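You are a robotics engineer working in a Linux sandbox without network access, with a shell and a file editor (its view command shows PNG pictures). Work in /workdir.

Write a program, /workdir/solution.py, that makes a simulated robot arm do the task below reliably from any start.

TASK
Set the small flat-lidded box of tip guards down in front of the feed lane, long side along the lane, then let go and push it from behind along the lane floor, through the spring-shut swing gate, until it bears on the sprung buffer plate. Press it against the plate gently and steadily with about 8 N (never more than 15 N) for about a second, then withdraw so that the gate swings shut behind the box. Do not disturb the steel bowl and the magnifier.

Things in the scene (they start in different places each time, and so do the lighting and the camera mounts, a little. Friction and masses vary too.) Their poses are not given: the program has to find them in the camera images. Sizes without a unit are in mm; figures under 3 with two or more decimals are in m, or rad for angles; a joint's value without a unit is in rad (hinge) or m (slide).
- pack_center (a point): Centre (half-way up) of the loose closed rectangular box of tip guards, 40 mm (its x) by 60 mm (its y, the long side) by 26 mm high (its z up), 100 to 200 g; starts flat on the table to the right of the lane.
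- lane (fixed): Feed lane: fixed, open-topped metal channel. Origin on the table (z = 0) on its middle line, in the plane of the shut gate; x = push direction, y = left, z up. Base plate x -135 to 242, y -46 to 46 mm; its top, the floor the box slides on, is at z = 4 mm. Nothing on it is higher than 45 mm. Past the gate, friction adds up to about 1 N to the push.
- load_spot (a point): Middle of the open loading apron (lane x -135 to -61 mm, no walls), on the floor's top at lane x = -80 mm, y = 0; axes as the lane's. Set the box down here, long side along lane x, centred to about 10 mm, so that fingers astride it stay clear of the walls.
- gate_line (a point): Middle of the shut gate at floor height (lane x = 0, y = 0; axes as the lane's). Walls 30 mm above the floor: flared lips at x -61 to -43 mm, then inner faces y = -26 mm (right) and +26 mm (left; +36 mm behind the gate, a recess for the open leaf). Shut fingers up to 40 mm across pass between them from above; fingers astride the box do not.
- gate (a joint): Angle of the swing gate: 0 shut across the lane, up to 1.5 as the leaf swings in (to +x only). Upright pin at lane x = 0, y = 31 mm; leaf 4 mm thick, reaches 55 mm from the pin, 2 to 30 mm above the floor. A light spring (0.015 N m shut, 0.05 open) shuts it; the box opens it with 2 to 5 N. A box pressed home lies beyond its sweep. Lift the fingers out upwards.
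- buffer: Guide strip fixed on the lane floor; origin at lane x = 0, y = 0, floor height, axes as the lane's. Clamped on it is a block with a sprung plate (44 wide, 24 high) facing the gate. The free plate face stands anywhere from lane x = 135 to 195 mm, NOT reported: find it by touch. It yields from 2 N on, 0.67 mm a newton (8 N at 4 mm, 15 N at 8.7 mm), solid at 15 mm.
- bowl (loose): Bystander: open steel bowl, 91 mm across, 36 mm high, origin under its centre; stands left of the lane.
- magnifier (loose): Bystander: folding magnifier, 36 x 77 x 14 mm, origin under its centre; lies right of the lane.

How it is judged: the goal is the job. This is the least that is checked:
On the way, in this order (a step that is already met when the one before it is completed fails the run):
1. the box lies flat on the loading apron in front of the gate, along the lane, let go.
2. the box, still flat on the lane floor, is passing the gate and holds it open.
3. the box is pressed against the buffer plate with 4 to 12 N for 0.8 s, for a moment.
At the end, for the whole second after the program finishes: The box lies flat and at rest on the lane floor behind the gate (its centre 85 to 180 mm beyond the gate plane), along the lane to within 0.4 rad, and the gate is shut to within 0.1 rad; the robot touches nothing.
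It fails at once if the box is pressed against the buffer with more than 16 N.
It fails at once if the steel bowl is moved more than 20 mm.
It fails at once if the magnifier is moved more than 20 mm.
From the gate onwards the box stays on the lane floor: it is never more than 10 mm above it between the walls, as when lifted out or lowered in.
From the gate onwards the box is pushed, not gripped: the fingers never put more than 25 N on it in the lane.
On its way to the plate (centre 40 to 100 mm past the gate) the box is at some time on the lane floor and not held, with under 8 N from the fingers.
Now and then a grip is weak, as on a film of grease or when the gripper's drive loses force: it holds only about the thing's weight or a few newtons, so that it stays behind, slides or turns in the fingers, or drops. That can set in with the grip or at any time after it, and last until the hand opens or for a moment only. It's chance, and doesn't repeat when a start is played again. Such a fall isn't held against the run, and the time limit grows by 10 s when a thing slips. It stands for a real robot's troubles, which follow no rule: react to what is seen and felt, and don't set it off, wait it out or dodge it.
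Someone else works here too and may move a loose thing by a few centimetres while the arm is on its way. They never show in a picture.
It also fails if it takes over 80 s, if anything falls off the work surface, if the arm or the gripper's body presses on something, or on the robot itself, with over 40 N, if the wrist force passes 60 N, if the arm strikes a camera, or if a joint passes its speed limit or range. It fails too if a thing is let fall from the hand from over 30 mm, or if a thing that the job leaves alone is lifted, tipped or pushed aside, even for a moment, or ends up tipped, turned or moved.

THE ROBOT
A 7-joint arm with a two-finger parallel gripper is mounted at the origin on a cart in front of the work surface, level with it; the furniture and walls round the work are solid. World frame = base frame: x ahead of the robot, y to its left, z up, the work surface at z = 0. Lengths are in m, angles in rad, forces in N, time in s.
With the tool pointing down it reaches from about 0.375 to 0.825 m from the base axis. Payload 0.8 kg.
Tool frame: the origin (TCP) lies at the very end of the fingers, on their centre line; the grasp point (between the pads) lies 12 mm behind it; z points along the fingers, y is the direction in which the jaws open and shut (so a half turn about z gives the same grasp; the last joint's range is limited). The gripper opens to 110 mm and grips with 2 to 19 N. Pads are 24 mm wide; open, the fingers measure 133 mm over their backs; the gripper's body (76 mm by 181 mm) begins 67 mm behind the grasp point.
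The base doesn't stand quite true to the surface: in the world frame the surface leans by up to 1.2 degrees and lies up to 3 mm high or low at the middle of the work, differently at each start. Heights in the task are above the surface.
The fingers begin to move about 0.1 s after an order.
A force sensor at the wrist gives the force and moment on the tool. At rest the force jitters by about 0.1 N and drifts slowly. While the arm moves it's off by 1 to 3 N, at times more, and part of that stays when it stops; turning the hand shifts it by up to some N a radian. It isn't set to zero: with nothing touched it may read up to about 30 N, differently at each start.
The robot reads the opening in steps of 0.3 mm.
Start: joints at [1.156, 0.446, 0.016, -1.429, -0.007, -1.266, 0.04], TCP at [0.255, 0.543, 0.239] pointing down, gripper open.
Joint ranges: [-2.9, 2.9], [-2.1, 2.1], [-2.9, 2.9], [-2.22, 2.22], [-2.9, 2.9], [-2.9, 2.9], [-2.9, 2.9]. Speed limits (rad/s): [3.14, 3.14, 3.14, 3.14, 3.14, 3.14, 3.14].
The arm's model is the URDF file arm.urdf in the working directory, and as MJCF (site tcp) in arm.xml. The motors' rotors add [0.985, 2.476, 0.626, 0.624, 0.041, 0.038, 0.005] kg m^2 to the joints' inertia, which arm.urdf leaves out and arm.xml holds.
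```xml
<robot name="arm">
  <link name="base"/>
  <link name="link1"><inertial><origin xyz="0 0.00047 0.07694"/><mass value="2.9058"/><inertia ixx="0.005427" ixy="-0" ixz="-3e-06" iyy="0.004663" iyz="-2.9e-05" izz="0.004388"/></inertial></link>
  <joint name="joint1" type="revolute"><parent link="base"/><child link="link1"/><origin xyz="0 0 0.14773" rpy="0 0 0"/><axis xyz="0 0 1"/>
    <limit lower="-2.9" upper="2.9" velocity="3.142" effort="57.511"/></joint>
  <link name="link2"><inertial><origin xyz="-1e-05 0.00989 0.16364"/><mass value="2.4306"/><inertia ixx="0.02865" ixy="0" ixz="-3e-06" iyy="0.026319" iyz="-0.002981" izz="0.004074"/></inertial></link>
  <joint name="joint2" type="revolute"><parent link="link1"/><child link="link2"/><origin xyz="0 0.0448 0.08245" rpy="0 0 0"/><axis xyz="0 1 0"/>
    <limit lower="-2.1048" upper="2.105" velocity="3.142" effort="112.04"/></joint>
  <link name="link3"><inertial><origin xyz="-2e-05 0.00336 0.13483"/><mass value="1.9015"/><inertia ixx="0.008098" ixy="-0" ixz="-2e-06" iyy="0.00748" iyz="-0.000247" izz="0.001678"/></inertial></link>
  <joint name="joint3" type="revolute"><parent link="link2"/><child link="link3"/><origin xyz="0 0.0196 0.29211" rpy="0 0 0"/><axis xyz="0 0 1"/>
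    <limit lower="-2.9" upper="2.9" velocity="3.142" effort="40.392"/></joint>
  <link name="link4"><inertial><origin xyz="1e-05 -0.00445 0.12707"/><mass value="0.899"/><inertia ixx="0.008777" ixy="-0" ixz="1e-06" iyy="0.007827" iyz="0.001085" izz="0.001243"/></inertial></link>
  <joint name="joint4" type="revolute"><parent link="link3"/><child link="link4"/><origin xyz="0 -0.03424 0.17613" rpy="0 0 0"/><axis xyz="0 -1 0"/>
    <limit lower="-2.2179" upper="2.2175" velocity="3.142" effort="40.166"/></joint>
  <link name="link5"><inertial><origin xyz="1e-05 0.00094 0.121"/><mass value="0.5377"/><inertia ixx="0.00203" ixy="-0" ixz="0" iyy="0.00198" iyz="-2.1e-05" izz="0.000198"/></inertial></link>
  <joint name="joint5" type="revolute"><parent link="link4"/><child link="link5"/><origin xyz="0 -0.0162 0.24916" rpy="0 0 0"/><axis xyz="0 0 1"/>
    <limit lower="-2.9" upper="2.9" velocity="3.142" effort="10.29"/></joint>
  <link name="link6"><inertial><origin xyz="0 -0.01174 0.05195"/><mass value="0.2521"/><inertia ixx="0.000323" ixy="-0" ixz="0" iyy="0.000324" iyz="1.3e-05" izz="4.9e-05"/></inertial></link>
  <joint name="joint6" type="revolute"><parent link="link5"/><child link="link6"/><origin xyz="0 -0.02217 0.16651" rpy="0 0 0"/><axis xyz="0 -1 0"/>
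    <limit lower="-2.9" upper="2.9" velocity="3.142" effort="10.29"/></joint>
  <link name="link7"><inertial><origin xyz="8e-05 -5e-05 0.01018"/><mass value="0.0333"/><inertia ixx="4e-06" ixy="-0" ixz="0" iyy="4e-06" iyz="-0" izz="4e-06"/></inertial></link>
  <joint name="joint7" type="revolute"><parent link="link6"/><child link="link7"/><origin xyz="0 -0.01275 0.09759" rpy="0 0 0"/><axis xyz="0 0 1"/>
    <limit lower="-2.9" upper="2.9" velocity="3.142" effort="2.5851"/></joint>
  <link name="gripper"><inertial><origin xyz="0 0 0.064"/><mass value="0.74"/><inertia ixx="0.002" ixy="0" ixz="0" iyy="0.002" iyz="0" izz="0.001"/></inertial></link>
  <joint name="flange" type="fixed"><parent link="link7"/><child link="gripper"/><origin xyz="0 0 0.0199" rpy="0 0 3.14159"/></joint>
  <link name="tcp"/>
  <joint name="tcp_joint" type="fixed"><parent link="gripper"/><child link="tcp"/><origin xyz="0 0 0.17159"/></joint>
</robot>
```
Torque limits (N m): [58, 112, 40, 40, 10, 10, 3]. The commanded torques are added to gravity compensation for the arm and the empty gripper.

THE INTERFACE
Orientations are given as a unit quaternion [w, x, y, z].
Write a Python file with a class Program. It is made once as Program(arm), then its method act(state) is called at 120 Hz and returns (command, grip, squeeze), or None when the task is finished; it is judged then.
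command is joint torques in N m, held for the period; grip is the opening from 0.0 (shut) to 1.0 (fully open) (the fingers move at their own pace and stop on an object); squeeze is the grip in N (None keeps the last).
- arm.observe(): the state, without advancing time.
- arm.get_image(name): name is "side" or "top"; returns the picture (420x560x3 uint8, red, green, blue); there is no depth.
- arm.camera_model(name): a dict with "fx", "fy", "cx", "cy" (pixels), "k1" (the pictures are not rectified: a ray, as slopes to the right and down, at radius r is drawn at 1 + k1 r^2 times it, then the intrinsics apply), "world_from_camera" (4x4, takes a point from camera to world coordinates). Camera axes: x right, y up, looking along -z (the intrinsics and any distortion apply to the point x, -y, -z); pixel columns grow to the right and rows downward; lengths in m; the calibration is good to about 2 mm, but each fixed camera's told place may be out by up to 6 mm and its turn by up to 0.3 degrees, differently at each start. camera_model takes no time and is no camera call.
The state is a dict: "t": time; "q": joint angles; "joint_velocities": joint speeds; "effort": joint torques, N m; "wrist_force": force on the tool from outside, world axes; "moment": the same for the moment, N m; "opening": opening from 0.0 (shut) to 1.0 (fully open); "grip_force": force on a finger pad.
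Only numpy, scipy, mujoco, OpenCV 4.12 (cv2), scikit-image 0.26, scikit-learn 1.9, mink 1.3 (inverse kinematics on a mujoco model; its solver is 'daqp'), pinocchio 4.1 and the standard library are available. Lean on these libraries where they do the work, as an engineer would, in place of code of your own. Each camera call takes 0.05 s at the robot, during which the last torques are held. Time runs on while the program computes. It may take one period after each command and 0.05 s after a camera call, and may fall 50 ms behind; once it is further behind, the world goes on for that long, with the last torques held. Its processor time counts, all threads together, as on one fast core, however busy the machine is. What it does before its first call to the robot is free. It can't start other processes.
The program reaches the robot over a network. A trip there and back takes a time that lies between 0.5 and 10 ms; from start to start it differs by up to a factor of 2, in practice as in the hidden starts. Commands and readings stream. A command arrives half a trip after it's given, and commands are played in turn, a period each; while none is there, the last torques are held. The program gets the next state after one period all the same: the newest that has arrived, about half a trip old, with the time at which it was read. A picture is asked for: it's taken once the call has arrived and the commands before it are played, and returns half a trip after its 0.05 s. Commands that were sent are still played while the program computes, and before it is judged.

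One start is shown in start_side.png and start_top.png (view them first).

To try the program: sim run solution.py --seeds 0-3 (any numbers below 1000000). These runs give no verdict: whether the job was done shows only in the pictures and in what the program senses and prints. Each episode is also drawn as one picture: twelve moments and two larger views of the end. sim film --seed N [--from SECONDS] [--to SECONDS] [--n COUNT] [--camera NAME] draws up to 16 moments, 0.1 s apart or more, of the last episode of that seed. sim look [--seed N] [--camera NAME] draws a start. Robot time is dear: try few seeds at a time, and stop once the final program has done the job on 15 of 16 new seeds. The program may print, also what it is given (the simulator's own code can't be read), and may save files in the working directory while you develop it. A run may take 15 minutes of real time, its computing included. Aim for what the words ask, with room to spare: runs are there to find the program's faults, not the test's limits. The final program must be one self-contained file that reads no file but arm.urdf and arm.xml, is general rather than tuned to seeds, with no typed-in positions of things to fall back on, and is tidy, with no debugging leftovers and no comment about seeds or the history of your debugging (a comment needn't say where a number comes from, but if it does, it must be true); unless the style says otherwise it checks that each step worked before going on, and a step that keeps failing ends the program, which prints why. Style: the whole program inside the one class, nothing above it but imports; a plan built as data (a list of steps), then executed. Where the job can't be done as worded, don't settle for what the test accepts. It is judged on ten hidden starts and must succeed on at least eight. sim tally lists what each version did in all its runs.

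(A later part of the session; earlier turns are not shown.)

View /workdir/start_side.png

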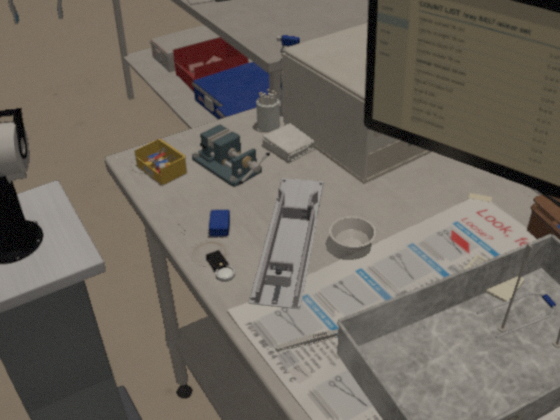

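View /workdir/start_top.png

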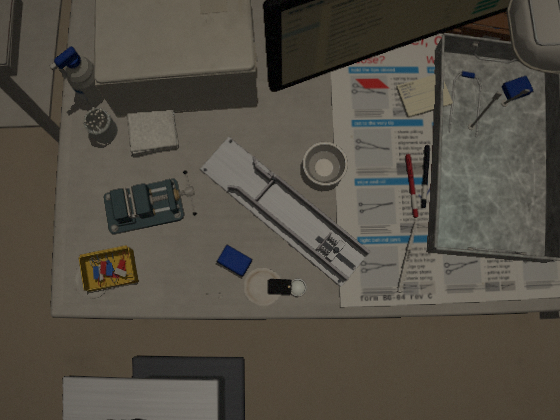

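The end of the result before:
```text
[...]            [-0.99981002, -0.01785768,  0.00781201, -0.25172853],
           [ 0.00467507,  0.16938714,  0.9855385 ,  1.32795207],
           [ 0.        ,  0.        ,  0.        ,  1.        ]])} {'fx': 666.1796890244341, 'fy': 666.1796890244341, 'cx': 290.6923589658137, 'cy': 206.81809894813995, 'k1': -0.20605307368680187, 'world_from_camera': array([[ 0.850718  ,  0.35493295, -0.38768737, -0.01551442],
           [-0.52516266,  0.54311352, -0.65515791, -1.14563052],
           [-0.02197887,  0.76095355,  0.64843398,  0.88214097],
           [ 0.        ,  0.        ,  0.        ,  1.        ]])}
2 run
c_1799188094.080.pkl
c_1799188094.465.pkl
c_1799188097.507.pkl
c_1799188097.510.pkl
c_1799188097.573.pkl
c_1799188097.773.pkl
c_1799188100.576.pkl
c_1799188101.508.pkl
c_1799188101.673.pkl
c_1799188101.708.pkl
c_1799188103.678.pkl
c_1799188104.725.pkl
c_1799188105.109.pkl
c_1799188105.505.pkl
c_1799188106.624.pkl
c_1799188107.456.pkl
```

```bash
cd /workdir; cat > u.py <<'E'
import numpy as np, cv2, pickle, glob
D=[pickle.load(open(f,'rb')) for f in sorted(glob.glob('data/c_*.pkl'))]
def proj(c,P):
    T=c['world_from_camera']; p=(P-T[:3,3])@T[:3,:3]
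    x=p[...,0]/-p[...,2]; y=p[...,1]/p[...,2]; k=1+c['k1']*(x*x+y*y)
    return np.stack([c['cx']+c['fx']*x*k,c['cy']+c['fy']*y*k],-1)
def ortho(im,c,z=0.004,res=0.002):
    X,Y=np.meshgrid(np.arange(0.85,0.2,-res),np.arange(0.15,-0.6,-res),indexing='ij')
    uv=proj(c,np.stack([X,Y,X*0+z],-1)).astype('f4')
    return cv2.remap(im,uv[...,0],uv[...,1],cv2.INTER_CUBIC)
def grid(L,n): 
    L=list(L)
    while len(L)%n: L.append(L[0]*0)
    return np.vstack([np.hstack(L[i:i+n]) for i in range(0,len(L),n)])
E
python -c "
from u import *
cv2.imwrite('m.png',cv2.convertScaleAbs(grid([ortho(*d['top']) for d in D],4)[...,::-1],alpha=1.4))"
```

View /workdir/m.png

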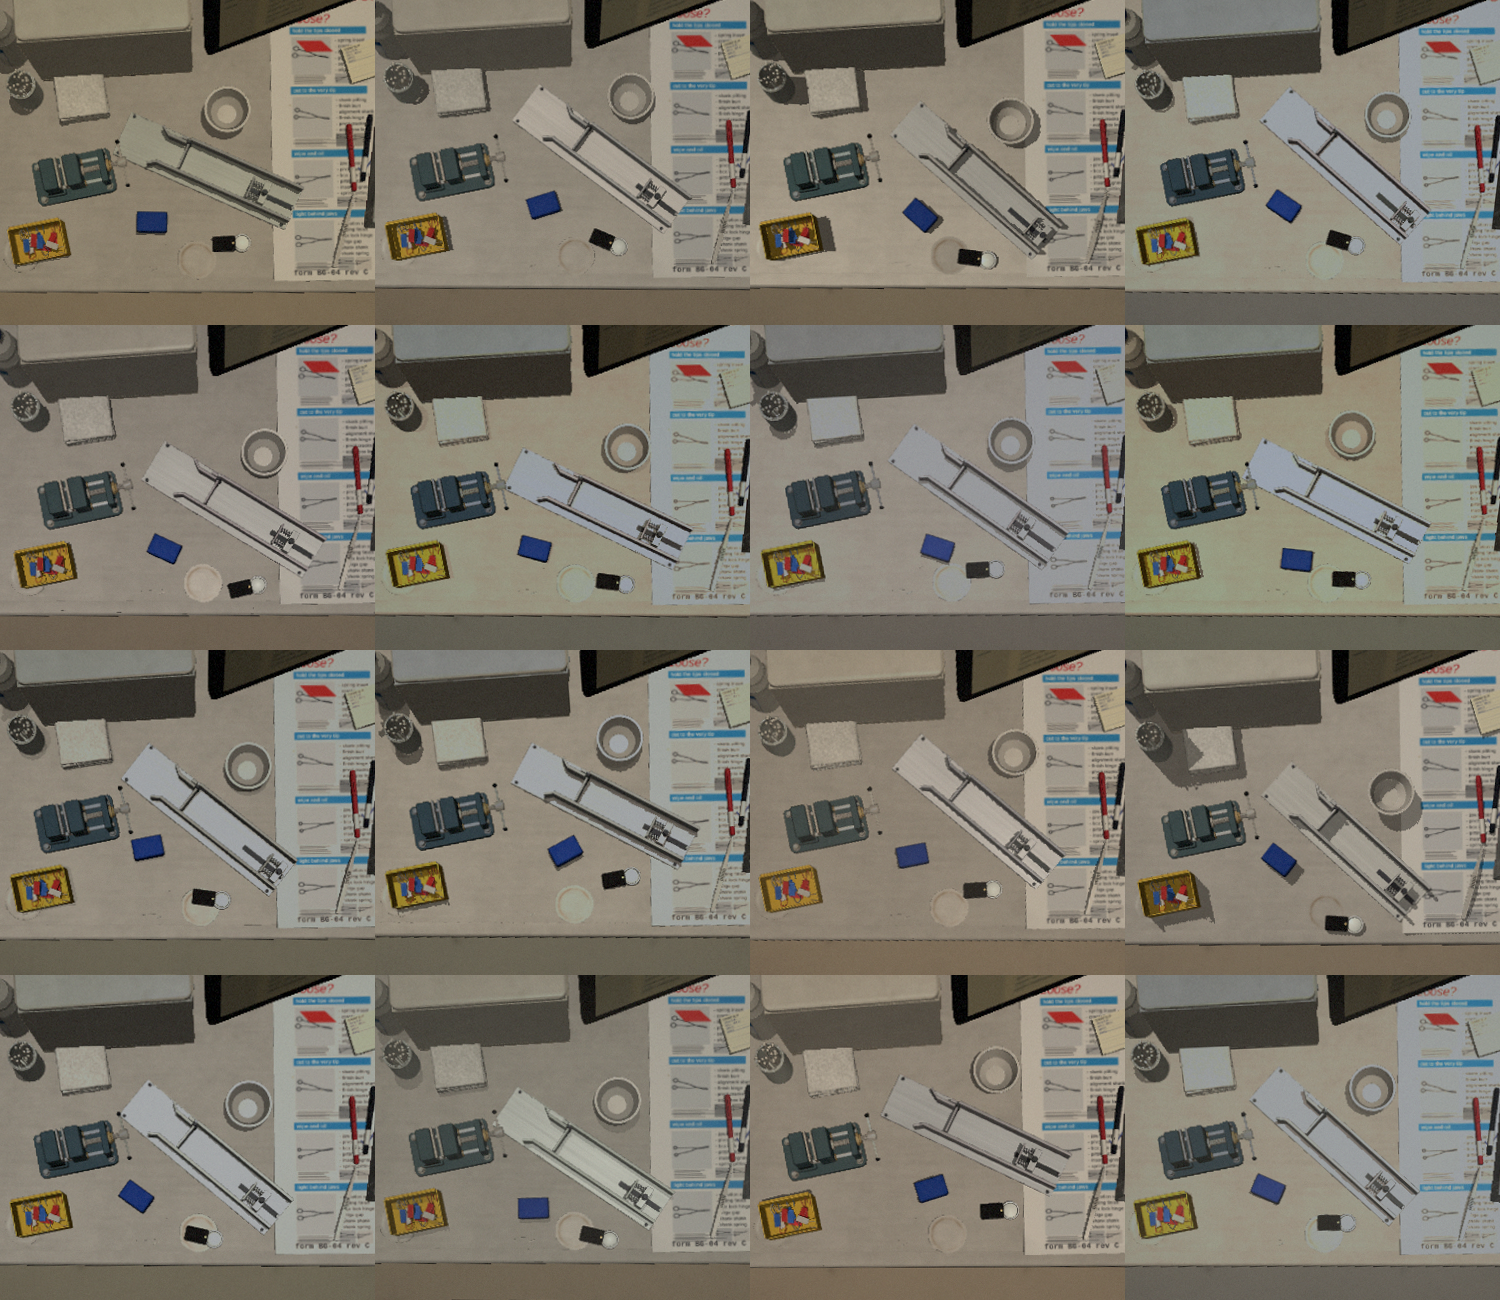

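```bash
cd /workdir; cat > l1.py <<'E'
from u import *
import time
cv2.setNumThreads(1)
def R(a): return np.array([[np.cos(a),-np.sin(a),0],[np.sin(a),np.cos(a),0],[0,0,1]])
def coarse(im,c):
    res=.003
    X,Y=np.meshgrid(np.arange(0.2,0.95,res),np.arange(-.7,.5,res))
    uv=proj(c,np.stack([X,Y,X*0+.018],-1)).astype('f4')
    g=cv2.cvtColor(im,cv2.COLOR_RGB2GRAY).astype('f4')
    g=np.log(g+10)
    bh=cv2.morphologyEx(g,cv2.MORPH_BLACKHAT,np.ones((9,9)))
    bh=cv2.GaussianBlur(np.minimum(bh,.6),(0,0),1)
    o=cv2.remap(bh,uv[...,0],uv[...,1],cv2.INTER_LINEAR)
    L=np.array([[-61,-40,-43,-28],[-43,-28,240,-28],[-61,40,-43,28],[-43,28,0,28],[0,38,240,38],[0,-26,0,31],[215,0,238,0]]).reshape(-1,2,2)/1e3
    best=[]
    for a in np.radians(np.arange(0,360,3)):
        P=L@R(a)[:2,:2].T/res; lo=P.min((0,1))-8; hi=P.max((0,1))+8
        t=np.zeros((hi-lo)[::-1].astype(int),'f4')
        cv2.polylines(t,np.round((P-lo)*16).astype('i4'),False,1,2,shift=4)
        t=cv2.GaussianBlur(t,(0,0),1)
        m=cv2.matchTemplate(o,t-t.mean(),cv2.TM_CCOEFF_NORMED)
        _,v,_,l=cv2.minMaxLoc(m)
        best.append((v,.2+(l[0]-lo[0])*res,-.7+(l[1]-lo[1])*res,a))
    b=max(best); o2=max(x for x in best if abs(x[3]-b[3])>.3)
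    return b,o2[0]
def view(im,c,p,z=.004,res=.0005):
    X,Y=np.meshgrid(np.arange(-.16,.27,res),np.arange(.06,-.06,-res))
    uv=proj(c,np.stack([X,Y,X*0+z],-1)@R(p[2]).T+[p[0],p[1],0]).astype('f4')
    return cv2.remap(im,uv[...,0],uv[...,1],cv2.INTER_CUBIC)
if __name__=='__main__':
    V=[];B=[]
    for d in D:
        t=time.time();b,o=coarse(*d['top']);print(np.round(b,3),o,time.time()-t);V.append(view(*d['top'],b[1:]));B.append(b[1:])
    np.save('coarse.npy',B)
    cv2.imwrite('m.png',cv2.convertScaleAbs(grid(V[:12],2)[...,::-1],alpha=1.5))
E
python l1.py
```

View /workdir/m.png

```text
[ 0.769  0.527 -0.216  4.294] 0.6339641213417053 0.13042688369750977
[ 0.651  0.562 -0.259  4.084] 0.5261866450309753 0.12388062477111816
[ 0.566  0.522 -0.268  3.979] 0.4684978127479553 0.11705732345581055
[ 0.632  0.555 -0.247  3.979] 0.5465419888496399 0.11821699142456055
[ 0.612  0.506 -0.269  4.189] 0.5333969593048096 0.11613106727600098
[ 0.668  0.508 -0.247  4.241] 0.5595859289169312 0.12011981010437012
[ 0.709  0.538 -0.262  4.084] 0.5442304015159607 0.11787724494934082
[ 0.726  0.523 -0.22   4.241] 0.5721791982650757 0.11426806449890137
[ 0.66   0.544 -0.226  4.032] 0.5409767031669617 0.11643028259277344
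[ 0.751  0.559 -0.262  4.241] 0.6329832673072815 0.11620235443115234
[ 0.7    0.562 -0.262  4.032] 0.5603457689285278 0.11536550521850586
[ 0.657  0.501 -0.247  3.979] 0.6122252345085144 0.11572694778442383
[ 0.618  0.517 -0.217  4.032] 0.5190190076828003 0.1177215576171875
[ 0.65   0.51  -0.22   4.136] 0.5598721504211426 0.11668157577514648
[ 0.654  0.556 -0.25   4.241] 0.5652168989181519 0.11675691604614258
[ 0.72   0.543 -0.223  3.979] 0.6101856827735901 0.11636996269226074
```

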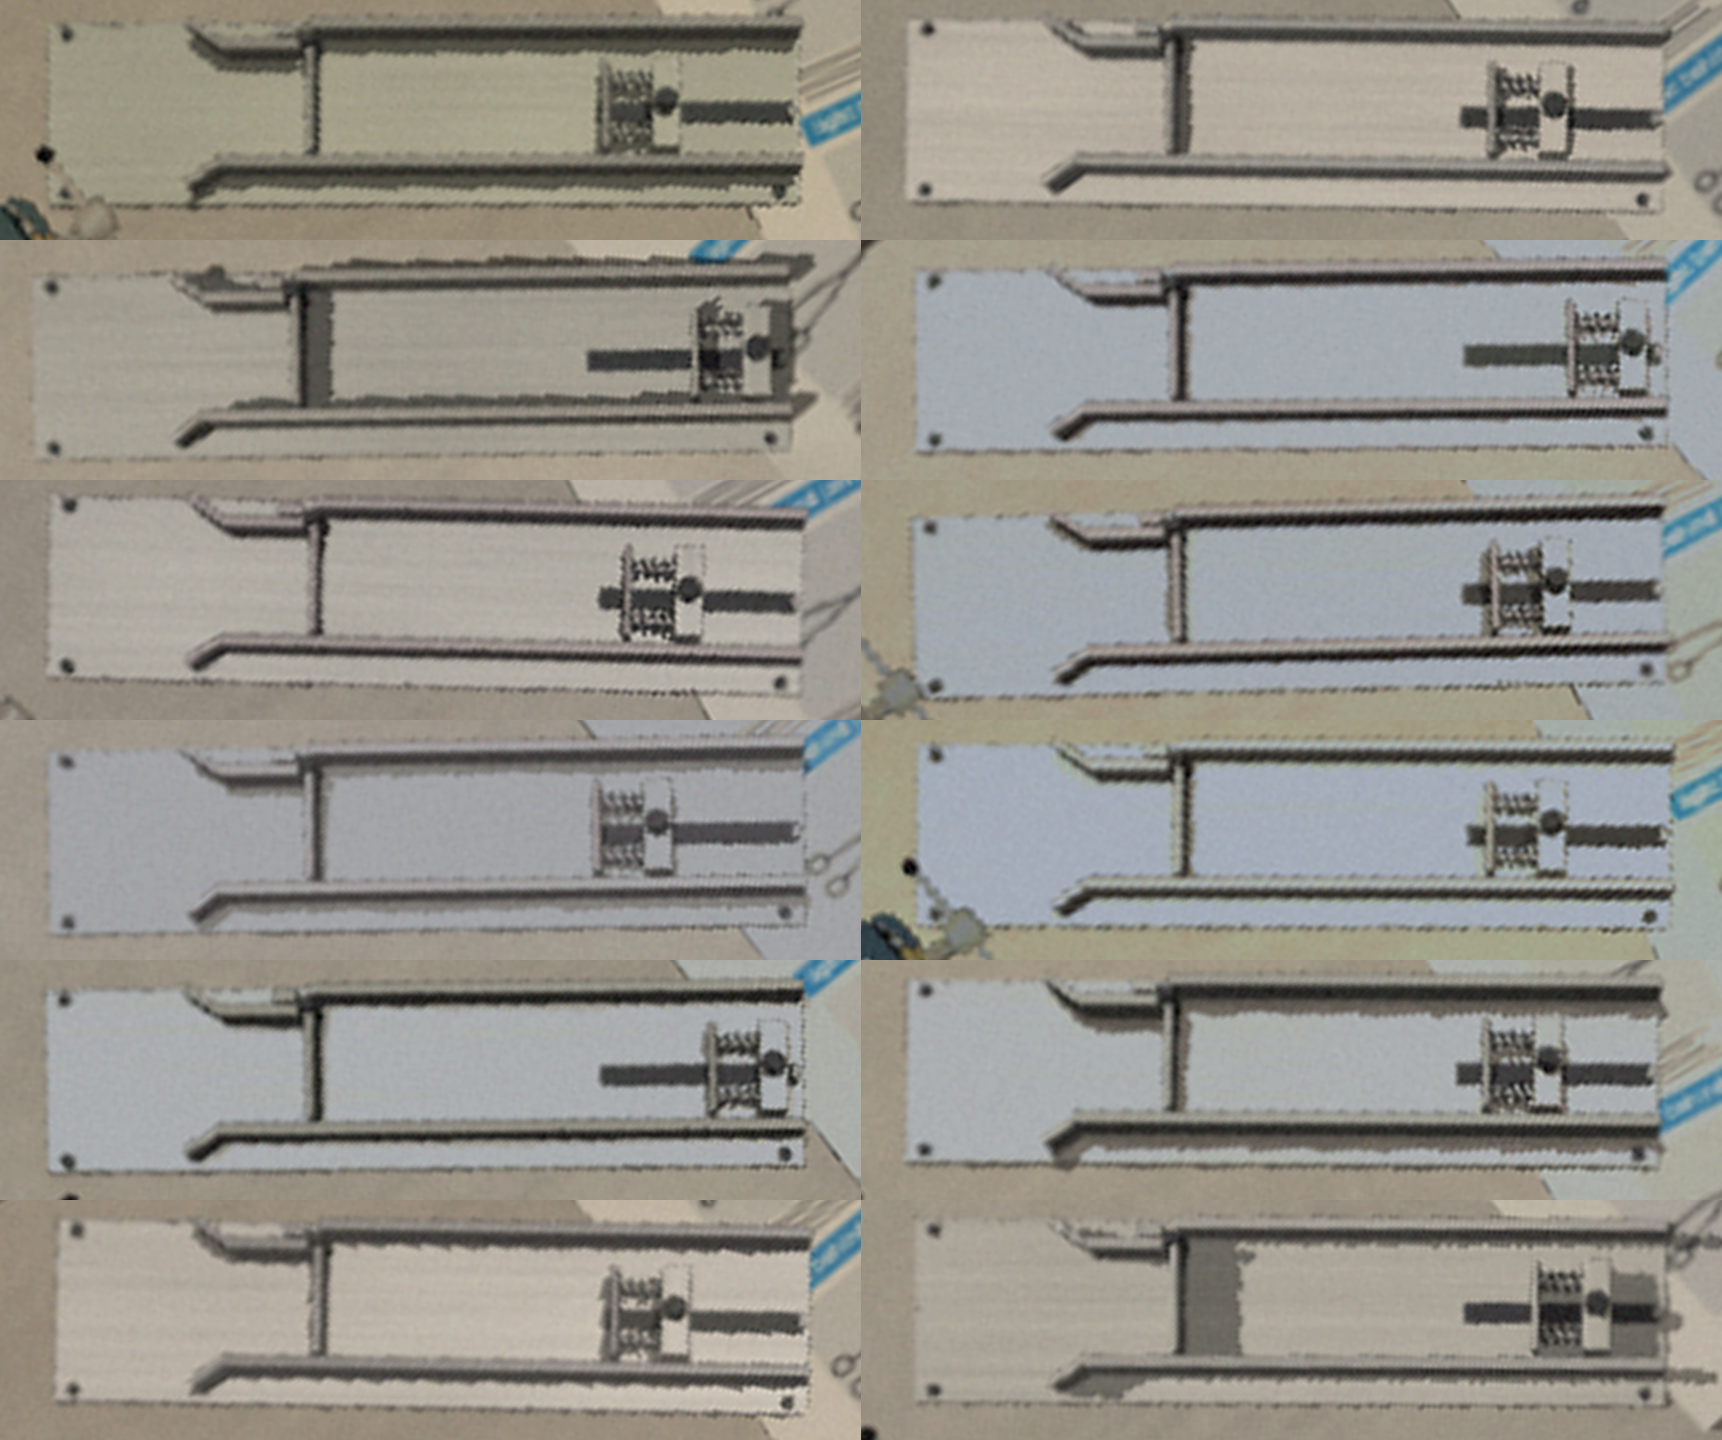

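```bash
cd /workdir; cat > t1.py <<'E'
import numpy as np, pickle, time, mujoco, mink
from scipy.spatial.transform import Rotation as Rot
class Program:
    DT=1/120
    def __init__(s, arm):
        s.arm=arm; s.m=mujoco.MjModel.from_xml_path('arm.xml'); s.m.opt.gravity[:]=0; s.d=mujoco.MjData(s.m)
        s.cfg=mink.Configuration(s.m)
        s.task=mink.FrameTask('tcp','site',1.,.3); s.post=mink.PostureTask(s.m,[0,0,.02,0,0,0,0],gain=.05)
        s.g=s.run(); s.log=[]; s.ims=[]; s.I=np.zeros(7); s.grip=1.
    def fk(s,q):
        s.d.qpos[:]=q; mujoco.mj_kinematics(s.m,s.d); return s.d.site_xpos[0].copy(), s.d.site_xmat[0].reshape(3,3).copy()
    def act(s, st):
        s.st=st
        return next(s.g,None)
    def servo(s,p):
        s.p=np.array(p)
        R=Rot.from_euler('y',p[4])*Rot.from_euler('z',p[3])*Rot.from_euler('x',np.pi)
        s.task.set_target(mink.SE3.from_rotation_and_translation(mink.SO3.from_matrix(R.as_matrix()),s.p[:3]))
        v=mink.solve_ik(s.cfg,[s.task,s.post],s.DT,'daqp',1e-6)
        q=s.cfg.q; s.cfg.integrate_inplace(v,s.DT)
        a=(v-s.v)/s.DT; s.v=v
        e=q-s.st['q']; ev=v-s.st['joint_velocities']
        s.I+=e*s.DT
        s.d.qpos[:]=q; s.d.qvel[:]=v; s.d.qacc[:]=np.clip(a,-10,10)+350*e+30*ev+1200*s.I
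        mujoco.mj_inverse(s.m,s.d); tau=s.d.qfrc_inverse.copy()
        s.d.qacc[:]=a; mujoco.mj_inverse(s.m,s.d)
        s.log.append(np.r_[s.st['t'],q,v,e,tau-s.d.qfrc_inverse,s.fk(s.st['q'])[0]-s.fk(q)[0],s.st['wrist_force'],s.st['opening'],s.st['joint_velocities']])
        return tau,s.grip,10.
    def move(s,p,T):
        p0=s.p; n=int(T/s.DT)
        for i in range(1,n+1):
            u=i/n; yield s.servo(p0+(np.array(p)-p0)*u**3*(10-15*u+6*u*u))
    def snap(s):
        yield from s.move(s.p,.8)
        d={n:(s.arm.get_image(n), s.arm.camera_model(n)) for n in ('top','side')}; d['st']=s.st; d['fk']=s.fk(s.st['q']); s.ims.append(d)
    def run(s):
        s.cfg.update(s.st['q']); s.post.set_target(s.st['q']); s.v=np.zeros(7)
        p,R=s.fk(s.st['q']); y=np.arctan2(R[1,0],R[0,0]); print(p,R,y); s.p=np.r_[p,y,0]
        yield from s.snap()
        y0=y-1.15
        yield from s.move([.48,.2,.24,y0+.6,0],1.5)
        yield from s.move([.45,-.17,.09,y0+1,0],1.8)
        yield from s.snap(); print(s.st['q'])
        s.grip=0; yield from s.move(s.p,.8); yield from s.snap()
        yield from s.move([.58,-.15,.09,y0+1,0],1.)
        yield from s.snap()
        yield from s.move([.47,-.35,.09,y0+1,0],7.)
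        yield from s.snap();print(s.st['q'])
        s.grip=.6
        yield from s.move([.45,-.2,.09,y0,0.5],1.5)
        yield from s.snap();print(s.st['q'])
        pickle.dump((np.array(s.log),s.ims),open('t1.pkl','wb'))
E
sim run t1.py --seeds 1; python -c "
from u import *
import matplotlib; matplotlib.use('Agg'); import matplotlib.pyplot as P
L,I=pickle.load(open('t1.pkl','rb'))
cv2.imwrite('m.png',grid([cv2.resize(d[c][0][40:320,120:400,::-1],None,fx=2,fy=2,interpolation=cv2.INTER_CUBIC) for c in ('side','top') for d in (I[1],I[3],I[5])],3))
f,a=P.subplots(4,3,figsize=(18,13));a=a.ravel()
for j in range(7): a[j].plot(L[:,8+j],L[:,22+j],'.',ms=2)
a[7].plot(L[:,0],L[:,15:22]);a[8].plot(L[:,0],L[:,29:32]*1e3);a[9].plot(L[:,0],L[:,32:35]-L[0,32:35]);a[10].plot(L[:,0],L[:,35]);a[11].plot(L[:,0],L[:,36:43])
P.tight_layout();P.savefig('m2.png')"
```

View /workdir/m.png

View /workdir/m2.png

```text
seed 1: ran (20.34 s)
  peaks (forces smoothed over 0.04 s; joint_speed as a share of its limit): {'wrist_N': 2.71, 'joint_speed': 0.63}
  printed:
    [0.25465978 0.54289378 0.23775671] [[ 4.24808434e-01  9.05282873e-01 -8.44929264e-04]
     [ 9.05282035e-01 -4.24809211e-01 -1.25392679e-03]
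     [-1.49409218e-03 -2.32220607e-04 -9.99998857e-01]] 1.1320455367232367
    [-0.33149071  0.38633285  0.01565937 -1.93943913 -0.00684752 -0.80683259
     -1.32878967]
    [-0.61524258  0.56327273  0.01568377 -1.64303778 -0.01236731 -0.9356723
     -1.57824811]
    [-0.30416052  0.66971225  0.01571943 -1.56738947 -0.15444415 -1.39339994
     -0.16612616]
seed 1 drawn, picture: /workdir/pics/film_17_1.png
1 run
Traceback (most recent call last):
  File "<string>", line 3, in <module>
    import matplotlib; matplotlib.use('Agg'); import matplotlib.pyplot as P
    ^^^^^^^^^^^^^^^^^
ModuleNotFoundError: No module named 'matplotlib'
```

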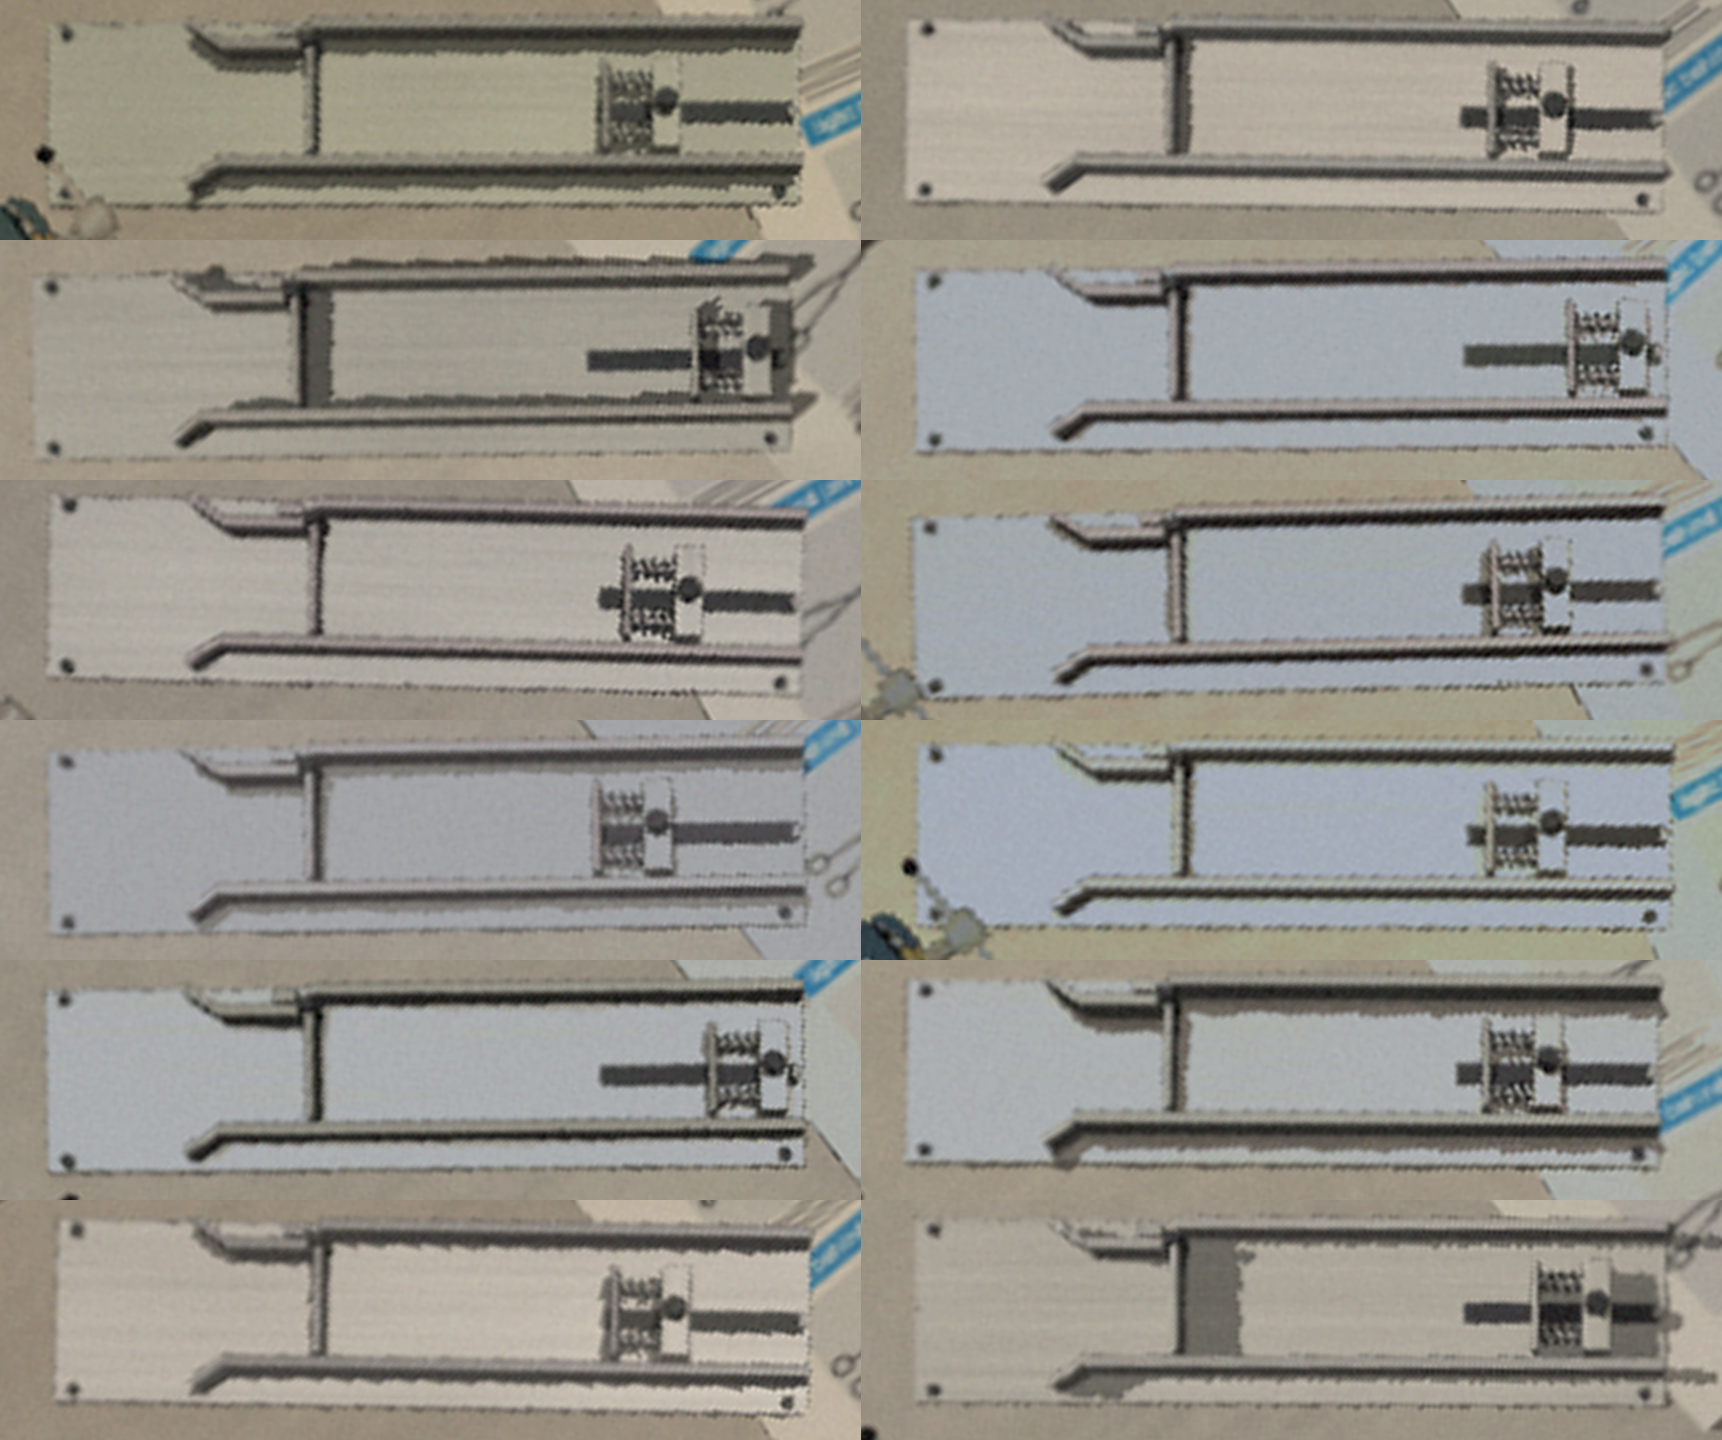

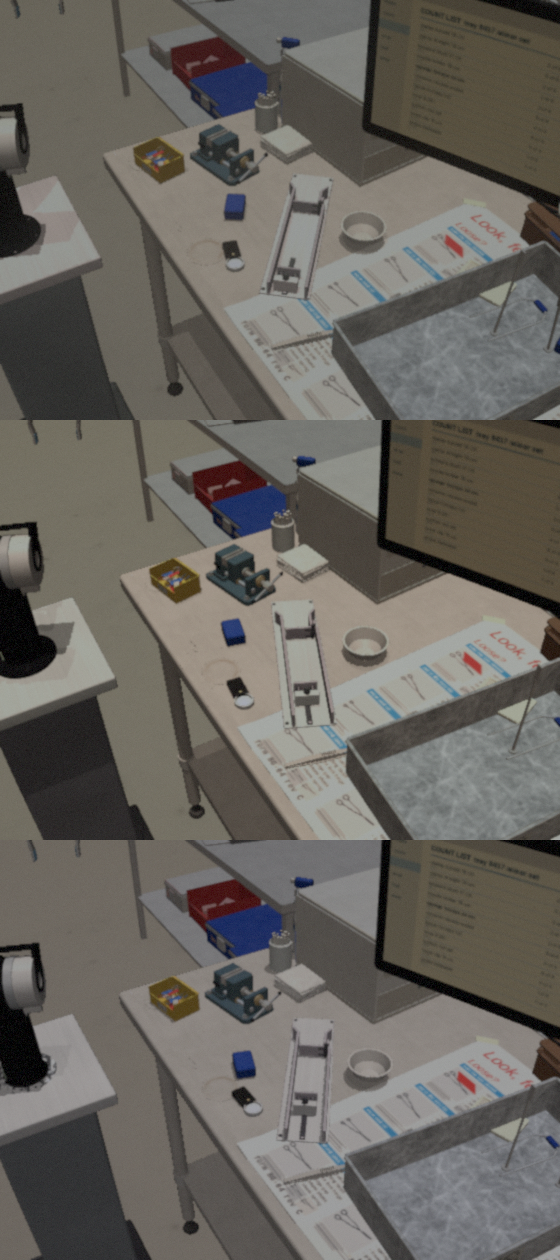

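```bash
cd /workdir; cat >> u.py <<'E'
COL=[(0,0,220),(0,160,0),(220,0,0),(0,160,200),(200,0,200),(200,160,0),(0,0,0)]
def plot(x,Y,title='',w=600,h=300,dots=False):
    Y=np.asarray(Y).reshape(len(x),-1); im=np.full((h,w,3),255,'u1')
    x0,x1,y0,y1=x.min(),x.max()+1e-9,Y.min(),Y.max()+1e-9
    fx=lambda v:50+(v-x0)/(x1-x0)*(w-60); fy=lambda v:h-20-(v-y0)/(y1-y0)*(h-35)
    def ticks(a,b,n):
        s=10**np.floor(np.log10((b-a)/n)); s*=[k for k in (1,2,5,10) if (b-a)/(s*k)<=n][0]
        return np.arange(np.ceil(a/s),b/s)*s
    for v in ticks(x0,x1,w//55): cv2.line(im,(int(fx(v)),0),(int(fx(v)),h-20),(225,)*3); cv2.putText(im,f'{v:.4g}',(int(fx(v))-10,h-5),0,.4,(0,0,0))
    for v in ticks(y0,y1,10): cv2.line(im,(50,int(fy(v))),(w,int(fy(v))),(225,)*3); cv2.putText(im,f'{v:.4g}',(2,int(fy(v))+4),0,.4,(0,0,0))
    for k in range(Y.shape[1]):
        p=np.c_[fx(x),fy(Y[:,k])].astype('i4')
        if dots: im[p[:,1],p[:,0]]=COL[k]
        else: cv2.polylines(im,[p],False,COL[k])
    cv2.putText(im,title,(60,14),0,.5,(0,0,0)); return im
E
cat > p1.py <<'E'
from u import *
L,I=pickle.load(open('t1.pkl','rb'))
cv2.imwrite('m.png',grid([cv2.resize(d[c][0][40:320,120:400,::-1],None,fx=2,fy=2,interpolation=cv2.INTER_CUBIC) for c in ('side','top') for d in (I[1],I[3],I[5])],3))
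t=L[:,0]
cv2.imwrite('m2.png',grid([plot(L[:,8+j],L[:,22+j],f'j{j+1}') for j in range(7)]+[plot(t,L[:,15:22],'e'),plot(t,L[:,29:32]*1e3,'mm'),plot(t,L[:,32:35]-L[0,32:35],'F'),plot(t,L[:,35]),plot(t,L[:,36:43],'v')],3))
E
python p1.py
```

View /workdir/m.png

View /workdir/m2.png

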